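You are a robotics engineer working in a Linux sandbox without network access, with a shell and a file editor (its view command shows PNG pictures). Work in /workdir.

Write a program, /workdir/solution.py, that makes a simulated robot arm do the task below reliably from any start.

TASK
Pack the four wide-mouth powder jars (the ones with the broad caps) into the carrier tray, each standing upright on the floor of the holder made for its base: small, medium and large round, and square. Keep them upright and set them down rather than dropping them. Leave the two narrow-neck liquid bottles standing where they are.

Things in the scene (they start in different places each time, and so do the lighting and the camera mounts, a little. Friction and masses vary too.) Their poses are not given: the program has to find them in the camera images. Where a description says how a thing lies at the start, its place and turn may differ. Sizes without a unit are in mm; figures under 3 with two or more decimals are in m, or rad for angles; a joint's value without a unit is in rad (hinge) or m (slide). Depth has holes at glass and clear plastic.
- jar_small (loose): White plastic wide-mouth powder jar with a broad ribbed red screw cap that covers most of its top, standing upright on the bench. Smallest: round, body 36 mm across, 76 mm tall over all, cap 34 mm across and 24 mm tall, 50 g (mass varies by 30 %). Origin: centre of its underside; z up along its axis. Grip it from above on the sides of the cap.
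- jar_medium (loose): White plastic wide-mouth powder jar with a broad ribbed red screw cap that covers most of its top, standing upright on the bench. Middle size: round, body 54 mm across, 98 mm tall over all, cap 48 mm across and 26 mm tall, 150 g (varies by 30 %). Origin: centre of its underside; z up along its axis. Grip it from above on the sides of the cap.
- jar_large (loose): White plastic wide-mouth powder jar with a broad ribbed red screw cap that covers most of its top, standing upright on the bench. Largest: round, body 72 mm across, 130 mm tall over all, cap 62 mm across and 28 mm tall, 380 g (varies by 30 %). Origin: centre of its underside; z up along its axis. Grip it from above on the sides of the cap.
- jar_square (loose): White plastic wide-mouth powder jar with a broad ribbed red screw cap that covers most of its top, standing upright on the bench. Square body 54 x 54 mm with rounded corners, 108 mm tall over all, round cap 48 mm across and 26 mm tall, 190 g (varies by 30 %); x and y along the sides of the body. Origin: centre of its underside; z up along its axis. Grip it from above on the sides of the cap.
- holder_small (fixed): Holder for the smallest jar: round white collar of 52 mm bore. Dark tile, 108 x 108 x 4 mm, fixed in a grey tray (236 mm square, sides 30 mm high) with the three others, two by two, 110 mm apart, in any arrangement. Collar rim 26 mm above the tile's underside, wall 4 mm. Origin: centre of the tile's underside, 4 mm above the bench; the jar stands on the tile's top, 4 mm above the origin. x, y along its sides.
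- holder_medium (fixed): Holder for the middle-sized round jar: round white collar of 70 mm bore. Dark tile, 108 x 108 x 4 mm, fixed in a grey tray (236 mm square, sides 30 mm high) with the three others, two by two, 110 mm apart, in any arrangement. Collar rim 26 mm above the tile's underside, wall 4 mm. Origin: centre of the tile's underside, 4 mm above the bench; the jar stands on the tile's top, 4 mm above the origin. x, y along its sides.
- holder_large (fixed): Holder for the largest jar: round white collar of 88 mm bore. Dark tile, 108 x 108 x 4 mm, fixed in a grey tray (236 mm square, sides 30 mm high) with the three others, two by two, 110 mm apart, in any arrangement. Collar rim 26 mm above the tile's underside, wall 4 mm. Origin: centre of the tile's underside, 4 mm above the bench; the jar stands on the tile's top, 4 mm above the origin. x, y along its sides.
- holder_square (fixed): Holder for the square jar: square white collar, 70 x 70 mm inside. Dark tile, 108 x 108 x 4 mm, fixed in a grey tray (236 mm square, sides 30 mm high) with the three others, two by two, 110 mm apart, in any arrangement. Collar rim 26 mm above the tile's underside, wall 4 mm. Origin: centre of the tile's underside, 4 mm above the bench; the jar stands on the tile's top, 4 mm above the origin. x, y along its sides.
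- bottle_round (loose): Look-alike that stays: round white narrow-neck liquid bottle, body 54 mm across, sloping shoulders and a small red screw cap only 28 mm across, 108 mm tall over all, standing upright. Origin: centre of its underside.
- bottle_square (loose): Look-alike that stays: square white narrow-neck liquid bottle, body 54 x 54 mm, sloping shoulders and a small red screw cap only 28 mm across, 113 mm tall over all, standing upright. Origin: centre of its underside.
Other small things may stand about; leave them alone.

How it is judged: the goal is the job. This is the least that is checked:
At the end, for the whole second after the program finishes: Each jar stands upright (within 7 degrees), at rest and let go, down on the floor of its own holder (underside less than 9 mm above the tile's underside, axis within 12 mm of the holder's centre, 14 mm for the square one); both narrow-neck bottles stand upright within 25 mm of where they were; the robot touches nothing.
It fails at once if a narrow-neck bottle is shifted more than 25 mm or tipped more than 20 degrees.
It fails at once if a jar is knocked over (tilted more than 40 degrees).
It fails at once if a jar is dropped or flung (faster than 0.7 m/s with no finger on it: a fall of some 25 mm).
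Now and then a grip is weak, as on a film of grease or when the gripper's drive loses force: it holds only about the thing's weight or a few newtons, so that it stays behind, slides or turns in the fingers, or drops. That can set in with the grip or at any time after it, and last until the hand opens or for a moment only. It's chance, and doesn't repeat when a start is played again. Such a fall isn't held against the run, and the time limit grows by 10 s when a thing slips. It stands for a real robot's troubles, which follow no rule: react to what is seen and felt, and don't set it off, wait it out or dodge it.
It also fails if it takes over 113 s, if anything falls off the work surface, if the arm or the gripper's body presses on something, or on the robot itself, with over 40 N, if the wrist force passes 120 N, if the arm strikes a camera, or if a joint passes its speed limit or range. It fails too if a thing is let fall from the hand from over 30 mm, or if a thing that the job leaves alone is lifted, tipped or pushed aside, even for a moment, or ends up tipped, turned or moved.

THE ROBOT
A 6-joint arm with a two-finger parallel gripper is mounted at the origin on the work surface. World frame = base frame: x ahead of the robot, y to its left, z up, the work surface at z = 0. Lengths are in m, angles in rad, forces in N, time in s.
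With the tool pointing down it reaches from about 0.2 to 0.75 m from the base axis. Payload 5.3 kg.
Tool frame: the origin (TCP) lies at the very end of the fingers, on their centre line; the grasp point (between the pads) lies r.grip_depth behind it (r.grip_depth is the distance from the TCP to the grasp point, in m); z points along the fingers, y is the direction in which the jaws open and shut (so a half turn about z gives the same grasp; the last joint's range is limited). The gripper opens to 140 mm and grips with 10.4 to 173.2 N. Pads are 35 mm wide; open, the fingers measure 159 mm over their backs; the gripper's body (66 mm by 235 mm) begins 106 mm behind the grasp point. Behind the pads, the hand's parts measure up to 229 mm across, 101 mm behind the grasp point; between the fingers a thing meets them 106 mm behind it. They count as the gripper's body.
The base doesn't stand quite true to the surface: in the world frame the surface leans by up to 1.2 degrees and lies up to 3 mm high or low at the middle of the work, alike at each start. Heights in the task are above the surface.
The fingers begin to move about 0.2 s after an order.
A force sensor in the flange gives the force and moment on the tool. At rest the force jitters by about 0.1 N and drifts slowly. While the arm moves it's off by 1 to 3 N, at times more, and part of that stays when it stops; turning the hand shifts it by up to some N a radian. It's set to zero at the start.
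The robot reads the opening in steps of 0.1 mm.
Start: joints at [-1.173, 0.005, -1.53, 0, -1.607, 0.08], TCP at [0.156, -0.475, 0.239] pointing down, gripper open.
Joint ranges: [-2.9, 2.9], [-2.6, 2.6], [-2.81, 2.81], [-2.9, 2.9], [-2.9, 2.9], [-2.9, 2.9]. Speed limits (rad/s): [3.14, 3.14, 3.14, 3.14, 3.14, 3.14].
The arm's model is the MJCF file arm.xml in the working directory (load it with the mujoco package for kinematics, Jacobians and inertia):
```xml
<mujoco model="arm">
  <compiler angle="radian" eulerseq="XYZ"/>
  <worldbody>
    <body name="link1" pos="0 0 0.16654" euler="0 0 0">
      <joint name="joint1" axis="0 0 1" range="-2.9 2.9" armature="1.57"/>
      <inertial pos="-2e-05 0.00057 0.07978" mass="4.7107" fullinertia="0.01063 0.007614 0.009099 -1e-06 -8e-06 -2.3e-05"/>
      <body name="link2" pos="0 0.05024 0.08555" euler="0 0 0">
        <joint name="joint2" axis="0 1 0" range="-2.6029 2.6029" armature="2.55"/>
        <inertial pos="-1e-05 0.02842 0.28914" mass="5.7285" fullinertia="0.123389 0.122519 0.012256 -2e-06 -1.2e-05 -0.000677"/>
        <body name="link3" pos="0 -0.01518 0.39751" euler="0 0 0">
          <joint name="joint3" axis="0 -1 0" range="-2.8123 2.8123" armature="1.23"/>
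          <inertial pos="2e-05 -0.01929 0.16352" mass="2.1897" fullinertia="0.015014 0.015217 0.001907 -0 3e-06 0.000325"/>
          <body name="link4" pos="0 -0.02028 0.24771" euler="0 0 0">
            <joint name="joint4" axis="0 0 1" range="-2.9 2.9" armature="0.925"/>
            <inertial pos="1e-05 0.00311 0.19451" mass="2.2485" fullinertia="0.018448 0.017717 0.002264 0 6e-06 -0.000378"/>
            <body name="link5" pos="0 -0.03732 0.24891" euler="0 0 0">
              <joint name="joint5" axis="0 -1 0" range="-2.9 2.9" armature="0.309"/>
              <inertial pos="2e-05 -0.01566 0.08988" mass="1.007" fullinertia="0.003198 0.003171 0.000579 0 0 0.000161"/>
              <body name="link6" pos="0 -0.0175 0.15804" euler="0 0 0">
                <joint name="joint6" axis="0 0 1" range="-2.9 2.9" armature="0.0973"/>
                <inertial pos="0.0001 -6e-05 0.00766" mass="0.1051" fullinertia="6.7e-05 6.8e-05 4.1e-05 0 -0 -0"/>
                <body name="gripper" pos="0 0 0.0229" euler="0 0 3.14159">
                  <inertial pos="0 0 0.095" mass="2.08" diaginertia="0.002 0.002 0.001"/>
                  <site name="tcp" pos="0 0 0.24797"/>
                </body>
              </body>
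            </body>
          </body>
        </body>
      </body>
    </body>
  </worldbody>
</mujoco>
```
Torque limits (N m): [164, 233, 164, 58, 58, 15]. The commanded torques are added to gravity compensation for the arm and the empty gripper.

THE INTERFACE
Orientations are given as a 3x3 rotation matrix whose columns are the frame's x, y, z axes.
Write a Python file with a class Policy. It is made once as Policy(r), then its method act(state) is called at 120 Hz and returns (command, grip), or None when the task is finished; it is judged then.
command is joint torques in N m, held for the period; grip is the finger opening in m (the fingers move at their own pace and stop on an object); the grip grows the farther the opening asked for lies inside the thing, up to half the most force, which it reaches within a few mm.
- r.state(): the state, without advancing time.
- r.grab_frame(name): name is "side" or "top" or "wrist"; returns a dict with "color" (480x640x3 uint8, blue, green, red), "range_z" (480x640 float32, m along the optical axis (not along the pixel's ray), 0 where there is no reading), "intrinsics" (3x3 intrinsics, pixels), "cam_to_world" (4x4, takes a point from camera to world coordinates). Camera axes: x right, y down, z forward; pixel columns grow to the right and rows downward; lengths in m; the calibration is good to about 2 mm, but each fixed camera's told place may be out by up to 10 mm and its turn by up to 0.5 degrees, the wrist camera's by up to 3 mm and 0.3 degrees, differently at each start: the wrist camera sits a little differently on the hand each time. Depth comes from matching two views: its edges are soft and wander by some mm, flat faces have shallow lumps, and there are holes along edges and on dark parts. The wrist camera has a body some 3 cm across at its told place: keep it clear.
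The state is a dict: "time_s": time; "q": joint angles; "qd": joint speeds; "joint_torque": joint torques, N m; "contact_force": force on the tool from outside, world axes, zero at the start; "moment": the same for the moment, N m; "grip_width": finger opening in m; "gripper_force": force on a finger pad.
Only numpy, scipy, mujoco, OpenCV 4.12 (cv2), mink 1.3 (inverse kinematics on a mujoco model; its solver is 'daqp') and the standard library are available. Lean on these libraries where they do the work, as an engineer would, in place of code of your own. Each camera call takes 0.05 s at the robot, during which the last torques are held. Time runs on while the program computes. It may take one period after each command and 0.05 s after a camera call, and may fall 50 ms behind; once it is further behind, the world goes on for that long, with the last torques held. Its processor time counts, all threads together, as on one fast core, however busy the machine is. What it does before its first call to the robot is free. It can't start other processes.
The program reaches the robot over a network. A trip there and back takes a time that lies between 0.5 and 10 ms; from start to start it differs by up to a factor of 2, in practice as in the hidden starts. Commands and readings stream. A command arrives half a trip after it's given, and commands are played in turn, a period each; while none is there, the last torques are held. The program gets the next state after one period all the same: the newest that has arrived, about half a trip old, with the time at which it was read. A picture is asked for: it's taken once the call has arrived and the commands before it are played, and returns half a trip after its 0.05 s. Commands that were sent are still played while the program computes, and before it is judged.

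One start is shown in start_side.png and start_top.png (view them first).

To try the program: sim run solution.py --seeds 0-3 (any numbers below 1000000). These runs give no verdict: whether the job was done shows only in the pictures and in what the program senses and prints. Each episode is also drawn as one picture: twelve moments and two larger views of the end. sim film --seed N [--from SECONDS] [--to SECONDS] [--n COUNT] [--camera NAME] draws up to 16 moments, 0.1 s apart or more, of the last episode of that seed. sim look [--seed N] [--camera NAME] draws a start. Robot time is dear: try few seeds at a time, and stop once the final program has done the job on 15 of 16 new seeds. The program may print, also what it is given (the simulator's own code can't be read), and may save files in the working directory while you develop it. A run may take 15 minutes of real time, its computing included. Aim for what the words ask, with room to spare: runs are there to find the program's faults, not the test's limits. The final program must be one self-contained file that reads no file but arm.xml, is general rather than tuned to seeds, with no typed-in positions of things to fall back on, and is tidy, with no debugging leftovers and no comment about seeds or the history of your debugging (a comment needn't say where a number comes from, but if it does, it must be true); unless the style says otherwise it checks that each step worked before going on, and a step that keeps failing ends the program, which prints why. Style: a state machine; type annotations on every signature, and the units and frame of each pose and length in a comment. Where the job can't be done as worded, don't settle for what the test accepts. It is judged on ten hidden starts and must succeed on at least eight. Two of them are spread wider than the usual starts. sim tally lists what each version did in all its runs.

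View /workdir/start_side.png

View /workdir/start_top.png

```bash
cd /workdir; ls -la; cat arm.xml; sim --help; sim run --help; sim look --help; nproc; python -V
```

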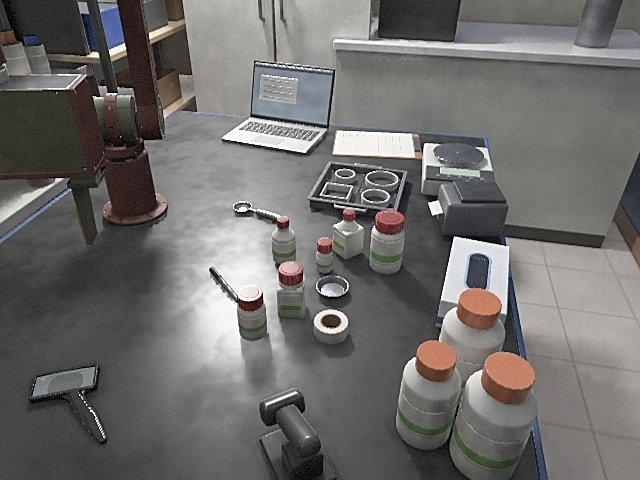

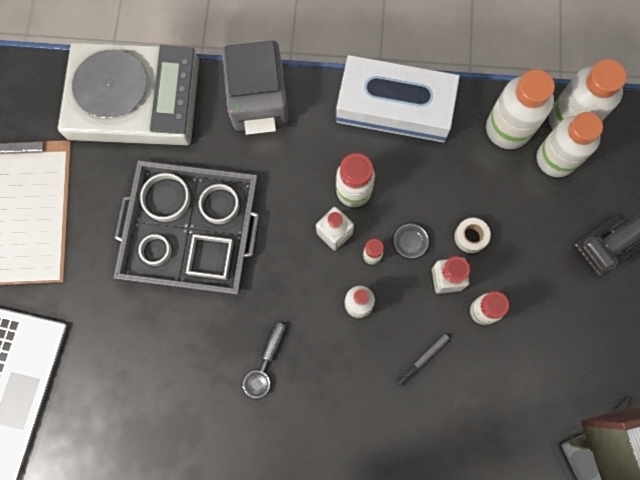

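```text
total 876
drwxr-xr-x  3 agent agent   4096 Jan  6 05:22 .
drwxr-xr-x 23 root  root    4096 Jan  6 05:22 ..
-rw-r--r--  1 agent agent   2087 Jan  1  1970 arm.xml
drwxr-xr-x  2 agent agent   4096 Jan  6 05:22 pics
-rw-r--r--  1 agent agent 491482 Jan  1  1970 start_side.png
-rw-r--r--  1 agent agent 388021 Jan  1  1970 start_top.png
<mujoco model="arm">
  <compiler angle="radian" eulerseq="XYZ"/>
  <worldbody>
    <body name="link1" pos="0 0 0.16654" euler="0 0 0">
      <joint name="joint1" axis="0 0 1" range="-2.9 2.9" armature="1.57"/>
      <inertial pos="-2e-05 0.00057 0.07978" mass="4.7107" fullinertia="0.01063 0.007614 0.009099 -1e-06 -8e-06 -2.3e-05"/>
      <body name="link2" pos="0 0.05024 0.08555" euler="0 0 0">
        <joint name="joint2" axis="0 1 0" range="-2.6029 2.6029" armature="2.55"/>
        <inertial pos="-1e-05 0.02842 0.28914" mass="5.7285" fullinertia="0.123389 0.122519 0.012256 -2e-06 -1.2e-05 -0.000677"/>
        <body name="link3" pos="0 -0.01518 0.39751" euler="0 0 0">
          <joint name="joint3" axis="0 -1 0" range="-2.8123 2.8123" armature="1.23"/>
          <inertial pos="2e-05 -0.01929 0.16352" mass="2.1897" fullinertia="0.015014 0.015217 0.001907 -0 3e-06 0.000325"/>
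          <body name="link4" pos="0 -0.02028 0.24771" euler="0 0 0">
            <joint name="joint4" axis="0 0 1" range="-2.9 2.9" armature="0.925"/>
            <inertial pos="1e-05 0.00311 0.19451" mass="2.2485" fullinertia="0.018448 0.017717 0.002264 0 6e-06 -0.000378"/>
            <body name="link5" pos="0 -0.03732 0.24891" euler="0 0 0">
              <joint name="joint5" axis="0 -1 0" range="-2.9 2.9" armature="0.309"/>
              <inertial pos="2e-05 -0.01566 0.08988" mass="1.007" fullinertia="0.003198 0.003171 0.000579 0 0 0.000161"/>
              <body name="link6" pos="0 -0.0175 0.15804" euler="0 0 0">
                <joint name="joint6" axis="0 0 1" range="-2.9 2.9" armature="0.0973"/>
                <inertial pos="0.0001 -6e-05 0.00766" mass="0.1051" fullinertia="6.7e-05 6.8e-05 4.1e-05 0 -0 -0"/>
                <body name="gripper" pos="0 0 0.0229" euler="0 0 3.14159">
                  <inertial pos="0 0 0.095" mass="2.08" diaginertia="0.002 0.002 0.001"/>
                  <site name="tcp" pos="0 0 0.24797"/>
                </body>
              </body>
            </body>
          </body>
        </body>
      </body>
    </body>
  </worldbody>
</mujoco>usage: sim [-h] {run,look,film,tally} ...

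positional arguments:
  {run,look,film,tally}

options:
  -h, --help            show this help message and exit
usage: sim run [-h] [--seeds SEEDS] [--film] program

positional arguments:
  program

options:
  -h, --help     show this help message and exit
  --seeds SEEDS
  --film
usage: sim look [-h] [--seed SEED] [--camera CAMERA]

options:
  -h, --help       show this help message and exit
  --seed SEED
  --camera CAMERA
4
Python 3.13.15
```

```bash
cd /workdir; for s in 1 2 3 4 5 6; do sim look --seed $s --camera top; done; sim look --seed 1 --camera wrist; sim look --seed 2; ls pics; sim tally
```

```text
picture: /workdir/pics/look_1.png
picture: /workdir/pics/look_2.png
picture: /workdir/pics/look_3.png
picture: /workdir/pics/look_4.png
picture: /workdir/pics/look_5.png
picture: /workdir/pics/look_6.png
picture: /workdir/pics/look_7.png
picture: /workdir/pics/look_8.png
look_1.png
look_2.png
look_3.png
look_4.png
look_5.png
look_6.png
look_7.png
look_8.png
no runs yet
```

```bash
cd /workdir; python -c "
import cv2,numpy as np
im=[cv2.imread(f'pics/look_{i}.png') for i in range(1,9)]
print([i.shape for i in im])
im=[cv2.resize(i,(640,480)) for i in im]
cv2.imwrite('m.png',np.vstack([np.hstack(im[i:i+2]) for i in (0,2,4,6)]))"
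```

View /workdir/m.png

```text
[(480, 640, 3), (480, 640, 3), (480, 640, 3), (480, 640, 3), (480, 640, 3), (480, 640, 3), (480, 640, 3), (480, 640, 3)]
```

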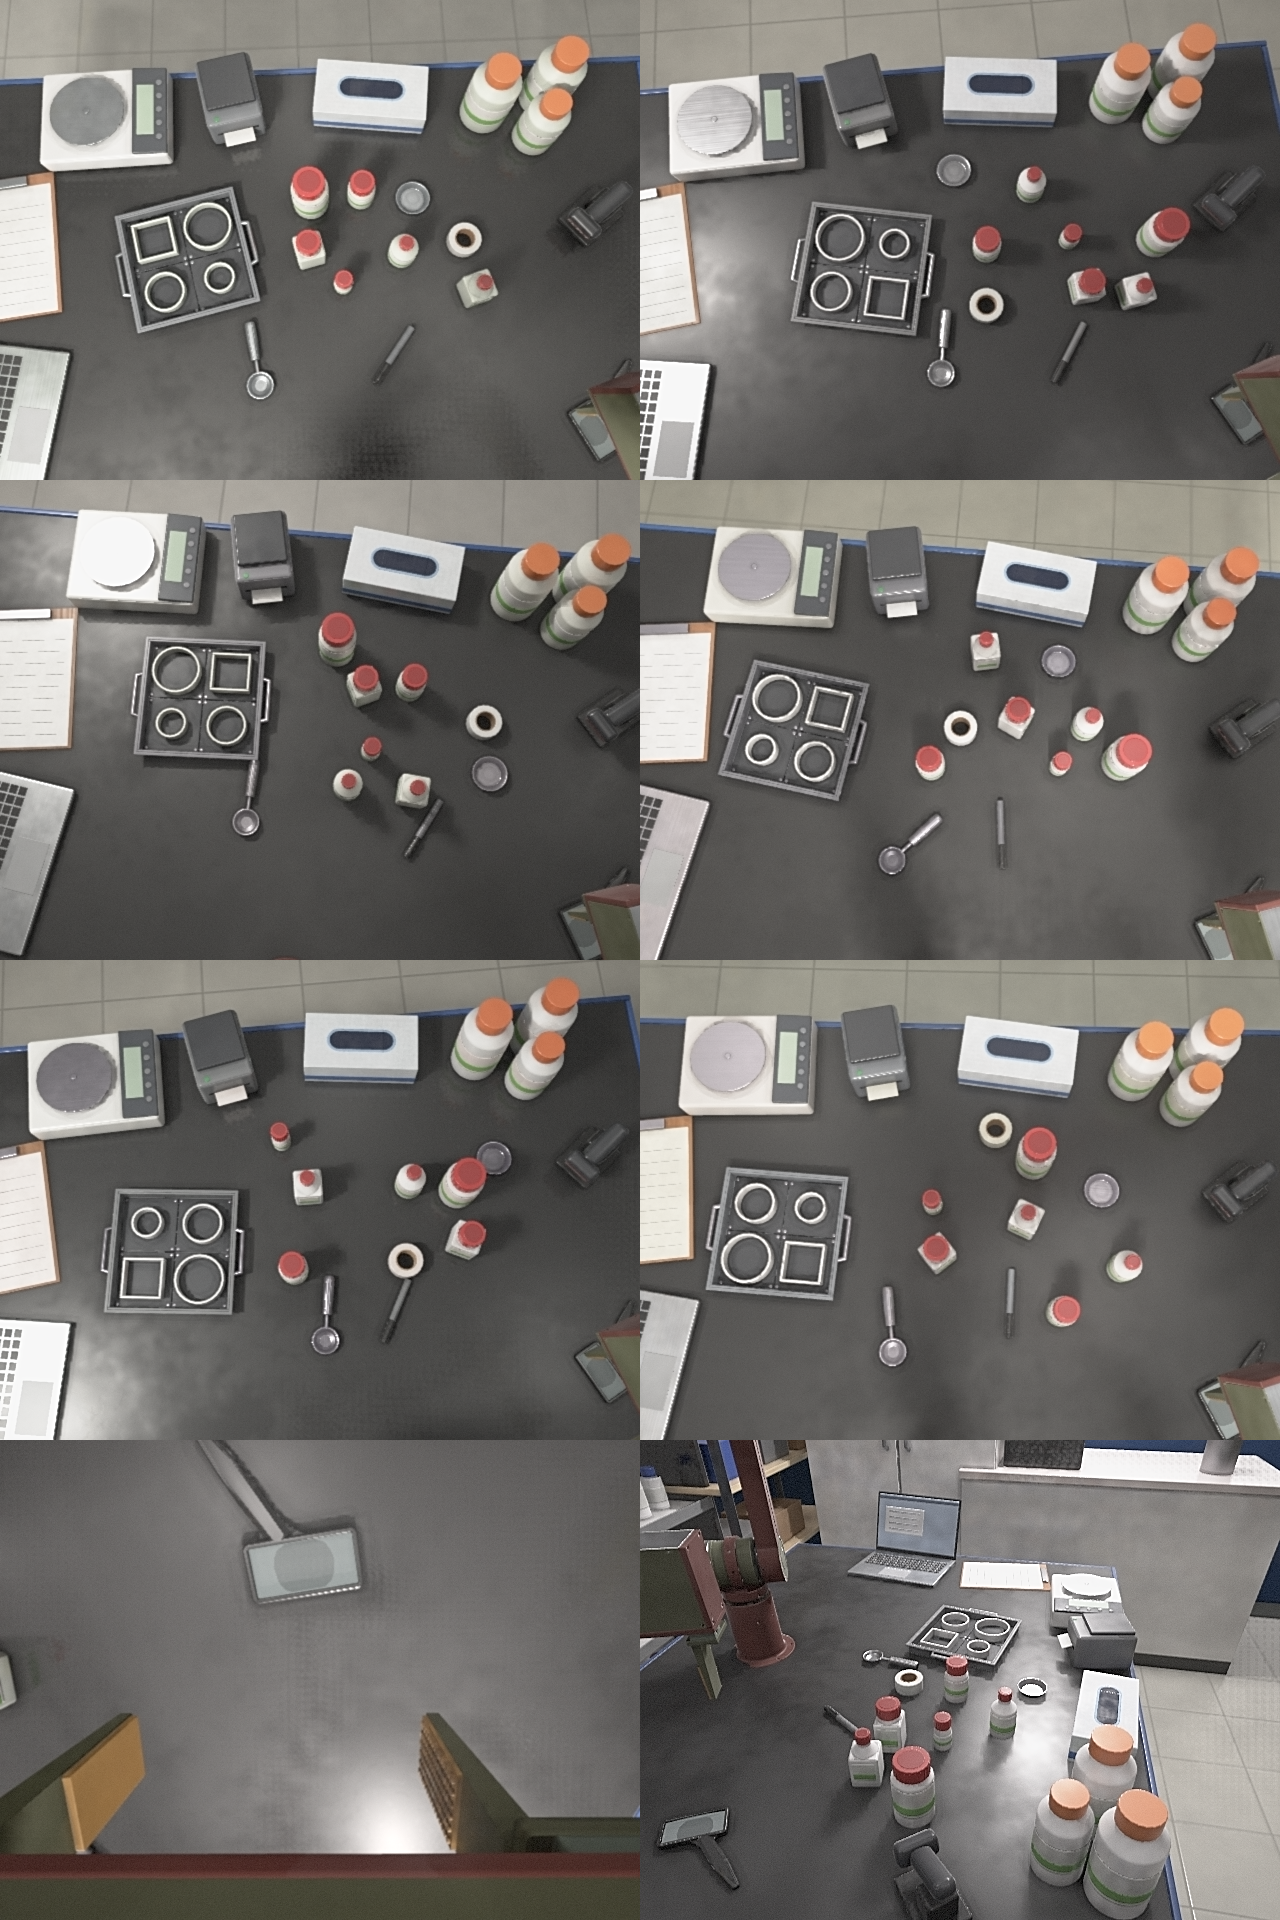

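```bash
mkdir -p /workdir/dev && cd /workdir && cat > dev/probe.py <<'E'
import numpy as np, mujoco, pickle, time
from scipy.spatial.transform import Rotation as Ro
DT=1/120
def down(yaw):
    c,s=np.cos(yaw),np.sin(yaw)
    return np.array([[c,s,0],[s,-c,0],[0,0,-1.]])
class Policy:
    def __init__(s,r):
        s.r=r; s.m=mujoco.MjModel.from_xml_path('arm.xml'); s.d=mujoco.MjData(s.m); s.m.opt.gravity[:]=0
        s.st=r.state(); s.qr=np.array(s.st['q']); s.vr=np.zeros(6); s.ar=np.zeros(6); s.I=np.zeros(6); s.g=.14
        s.log=[]; s.fr=[]; s.gen=s.run()
        print(r.grip_depth, s.st, [a for a in dir(r) if a[0]!='_'])
    def fk(s,q):
        s.d.qpos[:]=q; mujoco.mj_kinematics(s.m,s.d); mujoco.mj_comPos(s.m,s.d)
        return s.d.site_xpos[0].copy(), s.d.site_xmat[0].reshape(3,3).copy()
    def ik(s,p,R,q):
        q=q.copy();J=np.zeros((6,6))
        for i in range(30):
            p0,R0=s.fk(q); e=np.r_[p-p0,Ro.from_matrix(R@R0.T).as_rotvec()]
            if np.abs(e).max()<1e-5:break
            mujoco.mj_jacSite(s.m,s.d,J[:3],J[3:],0); dq=np.linalg.solve(J,e); q+=dq*min(1,.4/np.abs(dq).max())
        return q
    def go(s,q,T):
        q0=s.qr.copy();n=int(T/DT)
        for i in range(1,n+1):
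            u=i/n; s.qr=q0+(q-q0)*(10*u**3-15*u**4+6*u**5); s.vr=(q-q0)*(30*u**2-60*u**3+30*u**4)/T; s.ar=(q-q0)*(60*u-180*u**2+120*u**3)/T**2
            yield
        for i in range(60): yield
    def snap(s,n):
        f=s.r.grab_frame(n); f['q']=np.array(s.st['q']); f['name']=n; f['tcp']=s.fk(f['q']); s.fr.append(f)
        if n=='wrist':
            T=np.eye(4);T[:3,3],T[:3,:3]=f['tcp']; print(np.round(np.linalg.inv(T)@f['cam_to_world'],4))
        else: print(f['cam_to_world'].round(3))
        print(f['intrinsics'].round(1).tolist())
    def run(s):
        for n in ('top','side','wrist'):
            s.snap(n)
            for i in range(10): yield
        p,R=s.fk(s.qr); print(p,R)
        yaw=np.arctan2(R[1,0],R[0,0])
        yield from s.go(s.ik(p+[0,0,.08],R,s.qr),.8)
        for (x,y,z,a) in [(.42,-.2,.28,np.pi),(.42,0,.28,np.pi),(.45,-.1,.18,np.pi),(.45,.25,.25,np.pi),(.45,.25,.17,np.pi),(.45,.25,.17,np.pi/2)]:
            q=s.ik(np.array([x,y,z]),down(a),s.qr); print(q.round(2))
            yield from s.go(q,1.8)
            print('err',(s.fk(s.st['q'])[0]-s.fk(q)[0]).round(5),s.st['contact_force'])
            s.snap('wrist')
            for i in range(10): yield
        s.snap('top'); s.snap('side')
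        s.g=.06
        for i in range(200): yield
        s.snap('wrist')
        s.g=0
        for i in range(200): yield
        s.snap('wrist')
        pickle.dump((s.fr,s.log),open(f'dev/probe_{int(time.time()*10)%100000}.pkl','wb'))
    def act(s,st):
        s.st=st
        try: next(s.gen)
        except StopIteration: return None
        q,v=np.array(st['q']),np.array(st['qd'])
        s.d.qpos[:]=q; s.d.qvel[:]=s.vr; mujoco.mj_forward(s.m,s.d); M=np.zeros((6,6)); 
        for i in range(6): mujoco.mj_mulM(s.m,s.d,M[i],np.eye(6)[i])
        e=s.qr-q; w=22
        s.I+=e*DT*w*w*4
        tau=M@(s.ar+w*w*e+1.6*w*(s.vr-v)+s.I)+s.d.qfrc_bias
        s.log.append(np.r_[st['time_s'],q,v,s.qr,s.vr,tau,st['contact_force'],st['grip_width'],st['gripper_force'],M@s.ar+s.d.qfrc_bias,st['joint_torque']])
        return tau,s.g
E
sim run dev/probe.py --seeds 1; ls dev
```

```text
seed 1: ran (21.14 s)
  peaks (forces smoothed over 0.04 s; joint_speed as a share of its limit): {'wrist_N': 3.02, 'joint_speed': 0.9}
  printed:
    0.0115 {'time_s': 0.0, 'q': array([-1.17280943e+00,  5.59446345e-03, -1.53022490e+00,  1.45509887e-04,
           -1.60669127e+00,  8.02013457e-02]), 'qd': array([-1.80678892e-04,  1.89356709e-04, -8.35149817e-04, -4.45651531e-05,
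            1.04537172e-03,  8.07142850e-04]), 'joint_torque': array([ 5.78217694e-01, -2.89084795e+01,  2.82951954e+01, -1.51248935e+00,
           -6.33416205e-02,  6.28968529e-03]), 'contact_force': array([0., 0., 0.]), 'moment': array([0.00644121, 0.00429389, 0.00242712]), 'gripper_force': 0.0, 'grip_width': 0.140265} ['MotionError', 'grab_frame', 'grip_depth', 'state']
    [[-0.037 -0.976  0.216  0.26 ]
     [-0.999  0.036 -0.011 -0.033]
     [ 0.003 -0.217 -0.976  1.257]
     [ 0.     0.     0.     1.   ]]
    [[633.4, 0.0, 329.3], [0.0, 633.4, 251.4], [0.0, 0.0, 1.0]]
    [[ 0.985  0.063 -0.163  0.724]
     [ 0.17  -0.563  0.809 -0.98 ]
     [-0.041 -0.824 -0.565  0.682]
     [ 0.     0.     0.     1.   ]]
    [[489.4, 0.0, 318.6], [0.0, 489.4, 236.9], [0.0, 0.0, 1.0]]
    [[-1.000e-04 -9.581e-01 -2.866e-01  9.570e-02]
     [ 1.000e+00  2.000e-04 -9.000e-04  2.110e-02]
     [ 9.000e-04 -2.866e-01  9.581e-01 -2.076e-01]
     [ 0.000e+00  0.000e+00  0.000e+00  1.000e+00]]
    [[446.1, 0.0, 325.6], [0.0, 446.1, 239.6], [0.0, 0.0, 1.0]]
    [ 0.15621029 -0.4747069   0.23804271] [[ 3.12471076e-01 -9.49927248e-01 -2.21721223e-04]
     [-9.49926822e-01 -3.12471147e-01  9.02583569e-04]
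     [-9.26670211e-04 -7.14123225e-05 -9.99999568e-01]]
    [-0.36 -0.07 -1.52  0.   -1.69  2.78]
    err [ 1.7e-04  3.8e-04 -7.0e-05] [-6.18024421  2.06930866 -0.39142683]
    [[-1.000e-04 -9.581e-01 -2.866e-01  9.570e-02]
     [ 1.000e+00  2.000e-04 -9.000e-04  2.110e-02]
     [ 9.000e-04 -2.866e-01  9.581e-01 -2.076e-01]
     [ 0.000e+00  0.000e+00  0.000e+00  1.000e+00]]
    [[446.1, 0.0, 325.6], [0.0, 446.1, 239.6], [0.0, 0.0, 1.0]]
    [ 0.1  -0.19 -1.62 -0.   -1.7   3.24]
    err [-2.0e-05  1.8e-04 -5.0e-05] [-5.3080655   1.10462327 -0.37088198]
    [[-1.000e-04 -9.581e-01 -2.866e-01  9.570e-02]
     [ 1.000e+00  2.000e-04 -9.000e-04  2.110e-02]
     [ 9.000e-04 -2.866e-01  9.581e-01 -2.077e-01]
     [ 0.000e+00  0.000e+00  0.000e+00  1.000e+00]]
    [[446.1, 0.0, 325.6], [0.0, 446.1, 239.6], [0.0, 0.0, 1.0]]
    [-0.13 -0.09 -1.74  0.   -1.49  3.01]
    err [ 1.e-04 -9.e-05 -6.e-05] [-6.15607637e+00  1.97884034e+00  1.06272248e-03]
    [[-1.000e-04 -9.581e-01 -2.866e-01  9.570e-02]
     [ 1.000e+00  2.000e-04 -9.000e-04  2.110e-02]
     [ 9.000e-04 -2.866e-01  9.581e-01 -2.076e-01]
     [ 0.000e+00  0.000e+00  0.000e+00  1.000e+00]]
    [[446.1, 0.0, 325.6], [0.0, 446.1, 239.6], [0.0, 0.0, 1.0]]
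    [ 0.58  0.04 -1.47  0.   -1.63  3.73]
    err [-2.4e-04  1.8e-04  2.0e-05] [-3.53747817 -0.75960846 -0.58777544]
    [[-1.000e-04 -9.581e-01 -2.866e-01  9.570e-02]
     [ 1.000e+00  2.000e-04 -9.000e-04  2.110e-02]
     [ 9.000e-04 -2.866e-01  9.581e-01 -2.076e-01]
     [ 0.000e+00  0.000e+00  0.000e+00  1.000e+00]]
    [[446.1, 0.0, 325.6], [0.0, 446.1, 239.6], [0.0, 0.0, 1.0]]
    [ 0.58  0.05 -1.62 -0.   -1.47  3.73]
    err [-9.0e-05  2.8e-04 -1.4e-04] [-3.81685782 -0.39490528  0.27703314]
    [[-1.000e-04 -9.581e-01 -2.866e-01  9.570e-02]
     [ 1.000e+00  2.000e-04 -9.000e-04  2.110e-02]
     [ 9.000e-04 -2.866e-01  9.581e-01 -2.076e-01]
     [ 0.000e+00  0.000e+00  0.000e+00  1.000e+00]]
    [[446.1, 0.0, 325.6], [0.0, 446.1, 239.6], [0.0, 0.0, 1.0]]
    [ 0.58  0.05 -1.62 -0.   -1.47  5.3 ]
    err [ 0.00032 -0.00045 -0.00014] [-4.19064042e+00 -5.35474624e-01  2.02820159e-03]
    [[-1.000e-04 -9.581e-01 -2.866e-01  9.570e-02]
     [ 1.000e+00  2.000e-04 -9.000e-04  2.110e-02]
     [ 9.000e-04 -2.866e-01  9.581e-01 -2.076e-01]
     [ 0.000e+00  0.000e+00  0.000e+00  1.000e+00]]
    [[446.1, 0.0, 325.6], [0.0, 446.1, 239.6], [0.0, 0.0, 1.0]]
    [[-0.037 -0.976  0.216  0.26 ]
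     [-0.999  0.036 -0.011 -0.033]
     [ 0.003 -0.217 -0.976  1.257]
     [ 0.     0.     0.     1.   ]]
    [[633.4, 0.0, 329.3], [0.0, 633.4, 251.4], [0.0, 0.0, 1.0]]
    [[ 0.985  0.063 -0.163  0.724]
     [ 0.17  -0.563  0.809 -0.98 ]
     [-0.041 -0.824 -0.565  0.682]
     [ 0.     0.     0.     1.   ]]
    [[489.4, 0.0, 318.6], [0.0, 489.4, 236.9], [0.0, 0.0, 1.0]]
    [[-1.000e-04 -9.581e-01 -2.866e-01  9.570e-02]
     [ 1.000e+00  2.000e-04 -9.000e-04  2.110e-02]
     [ 9.000e-04 -2.866e-01  9.581e-01 -2.076e-01]
     [ 0.000e+00  0.000e+00  0.000e+00  1.000e+00]]
    [[446.1, 0.0, 325.6], [0.0, 446.1, 239.6], [0.0, 0.0, 1.0]]
    [[-1.000e-04 -9.581e-01 -2.866e-01  9.570e-02]
     [ 1.000e+00  2.000e-04 -9.000e-04  2.110e-02]
     [ 9.000e-04 -2.866e-01  9.581e-01 -2.076e-01]
     [ 0.000e+00  0.000e+00  0.000e+00  1.000e+00]]
    [[446.1, 0.0, 325.6], [0.0, 446.1, 239.6], [0.0, 0.0, 1.0]]
seed 1 drawn, picture: /workdir/pics/film_1_1.png
1 run
probe.py
probe_30316.pkl
```

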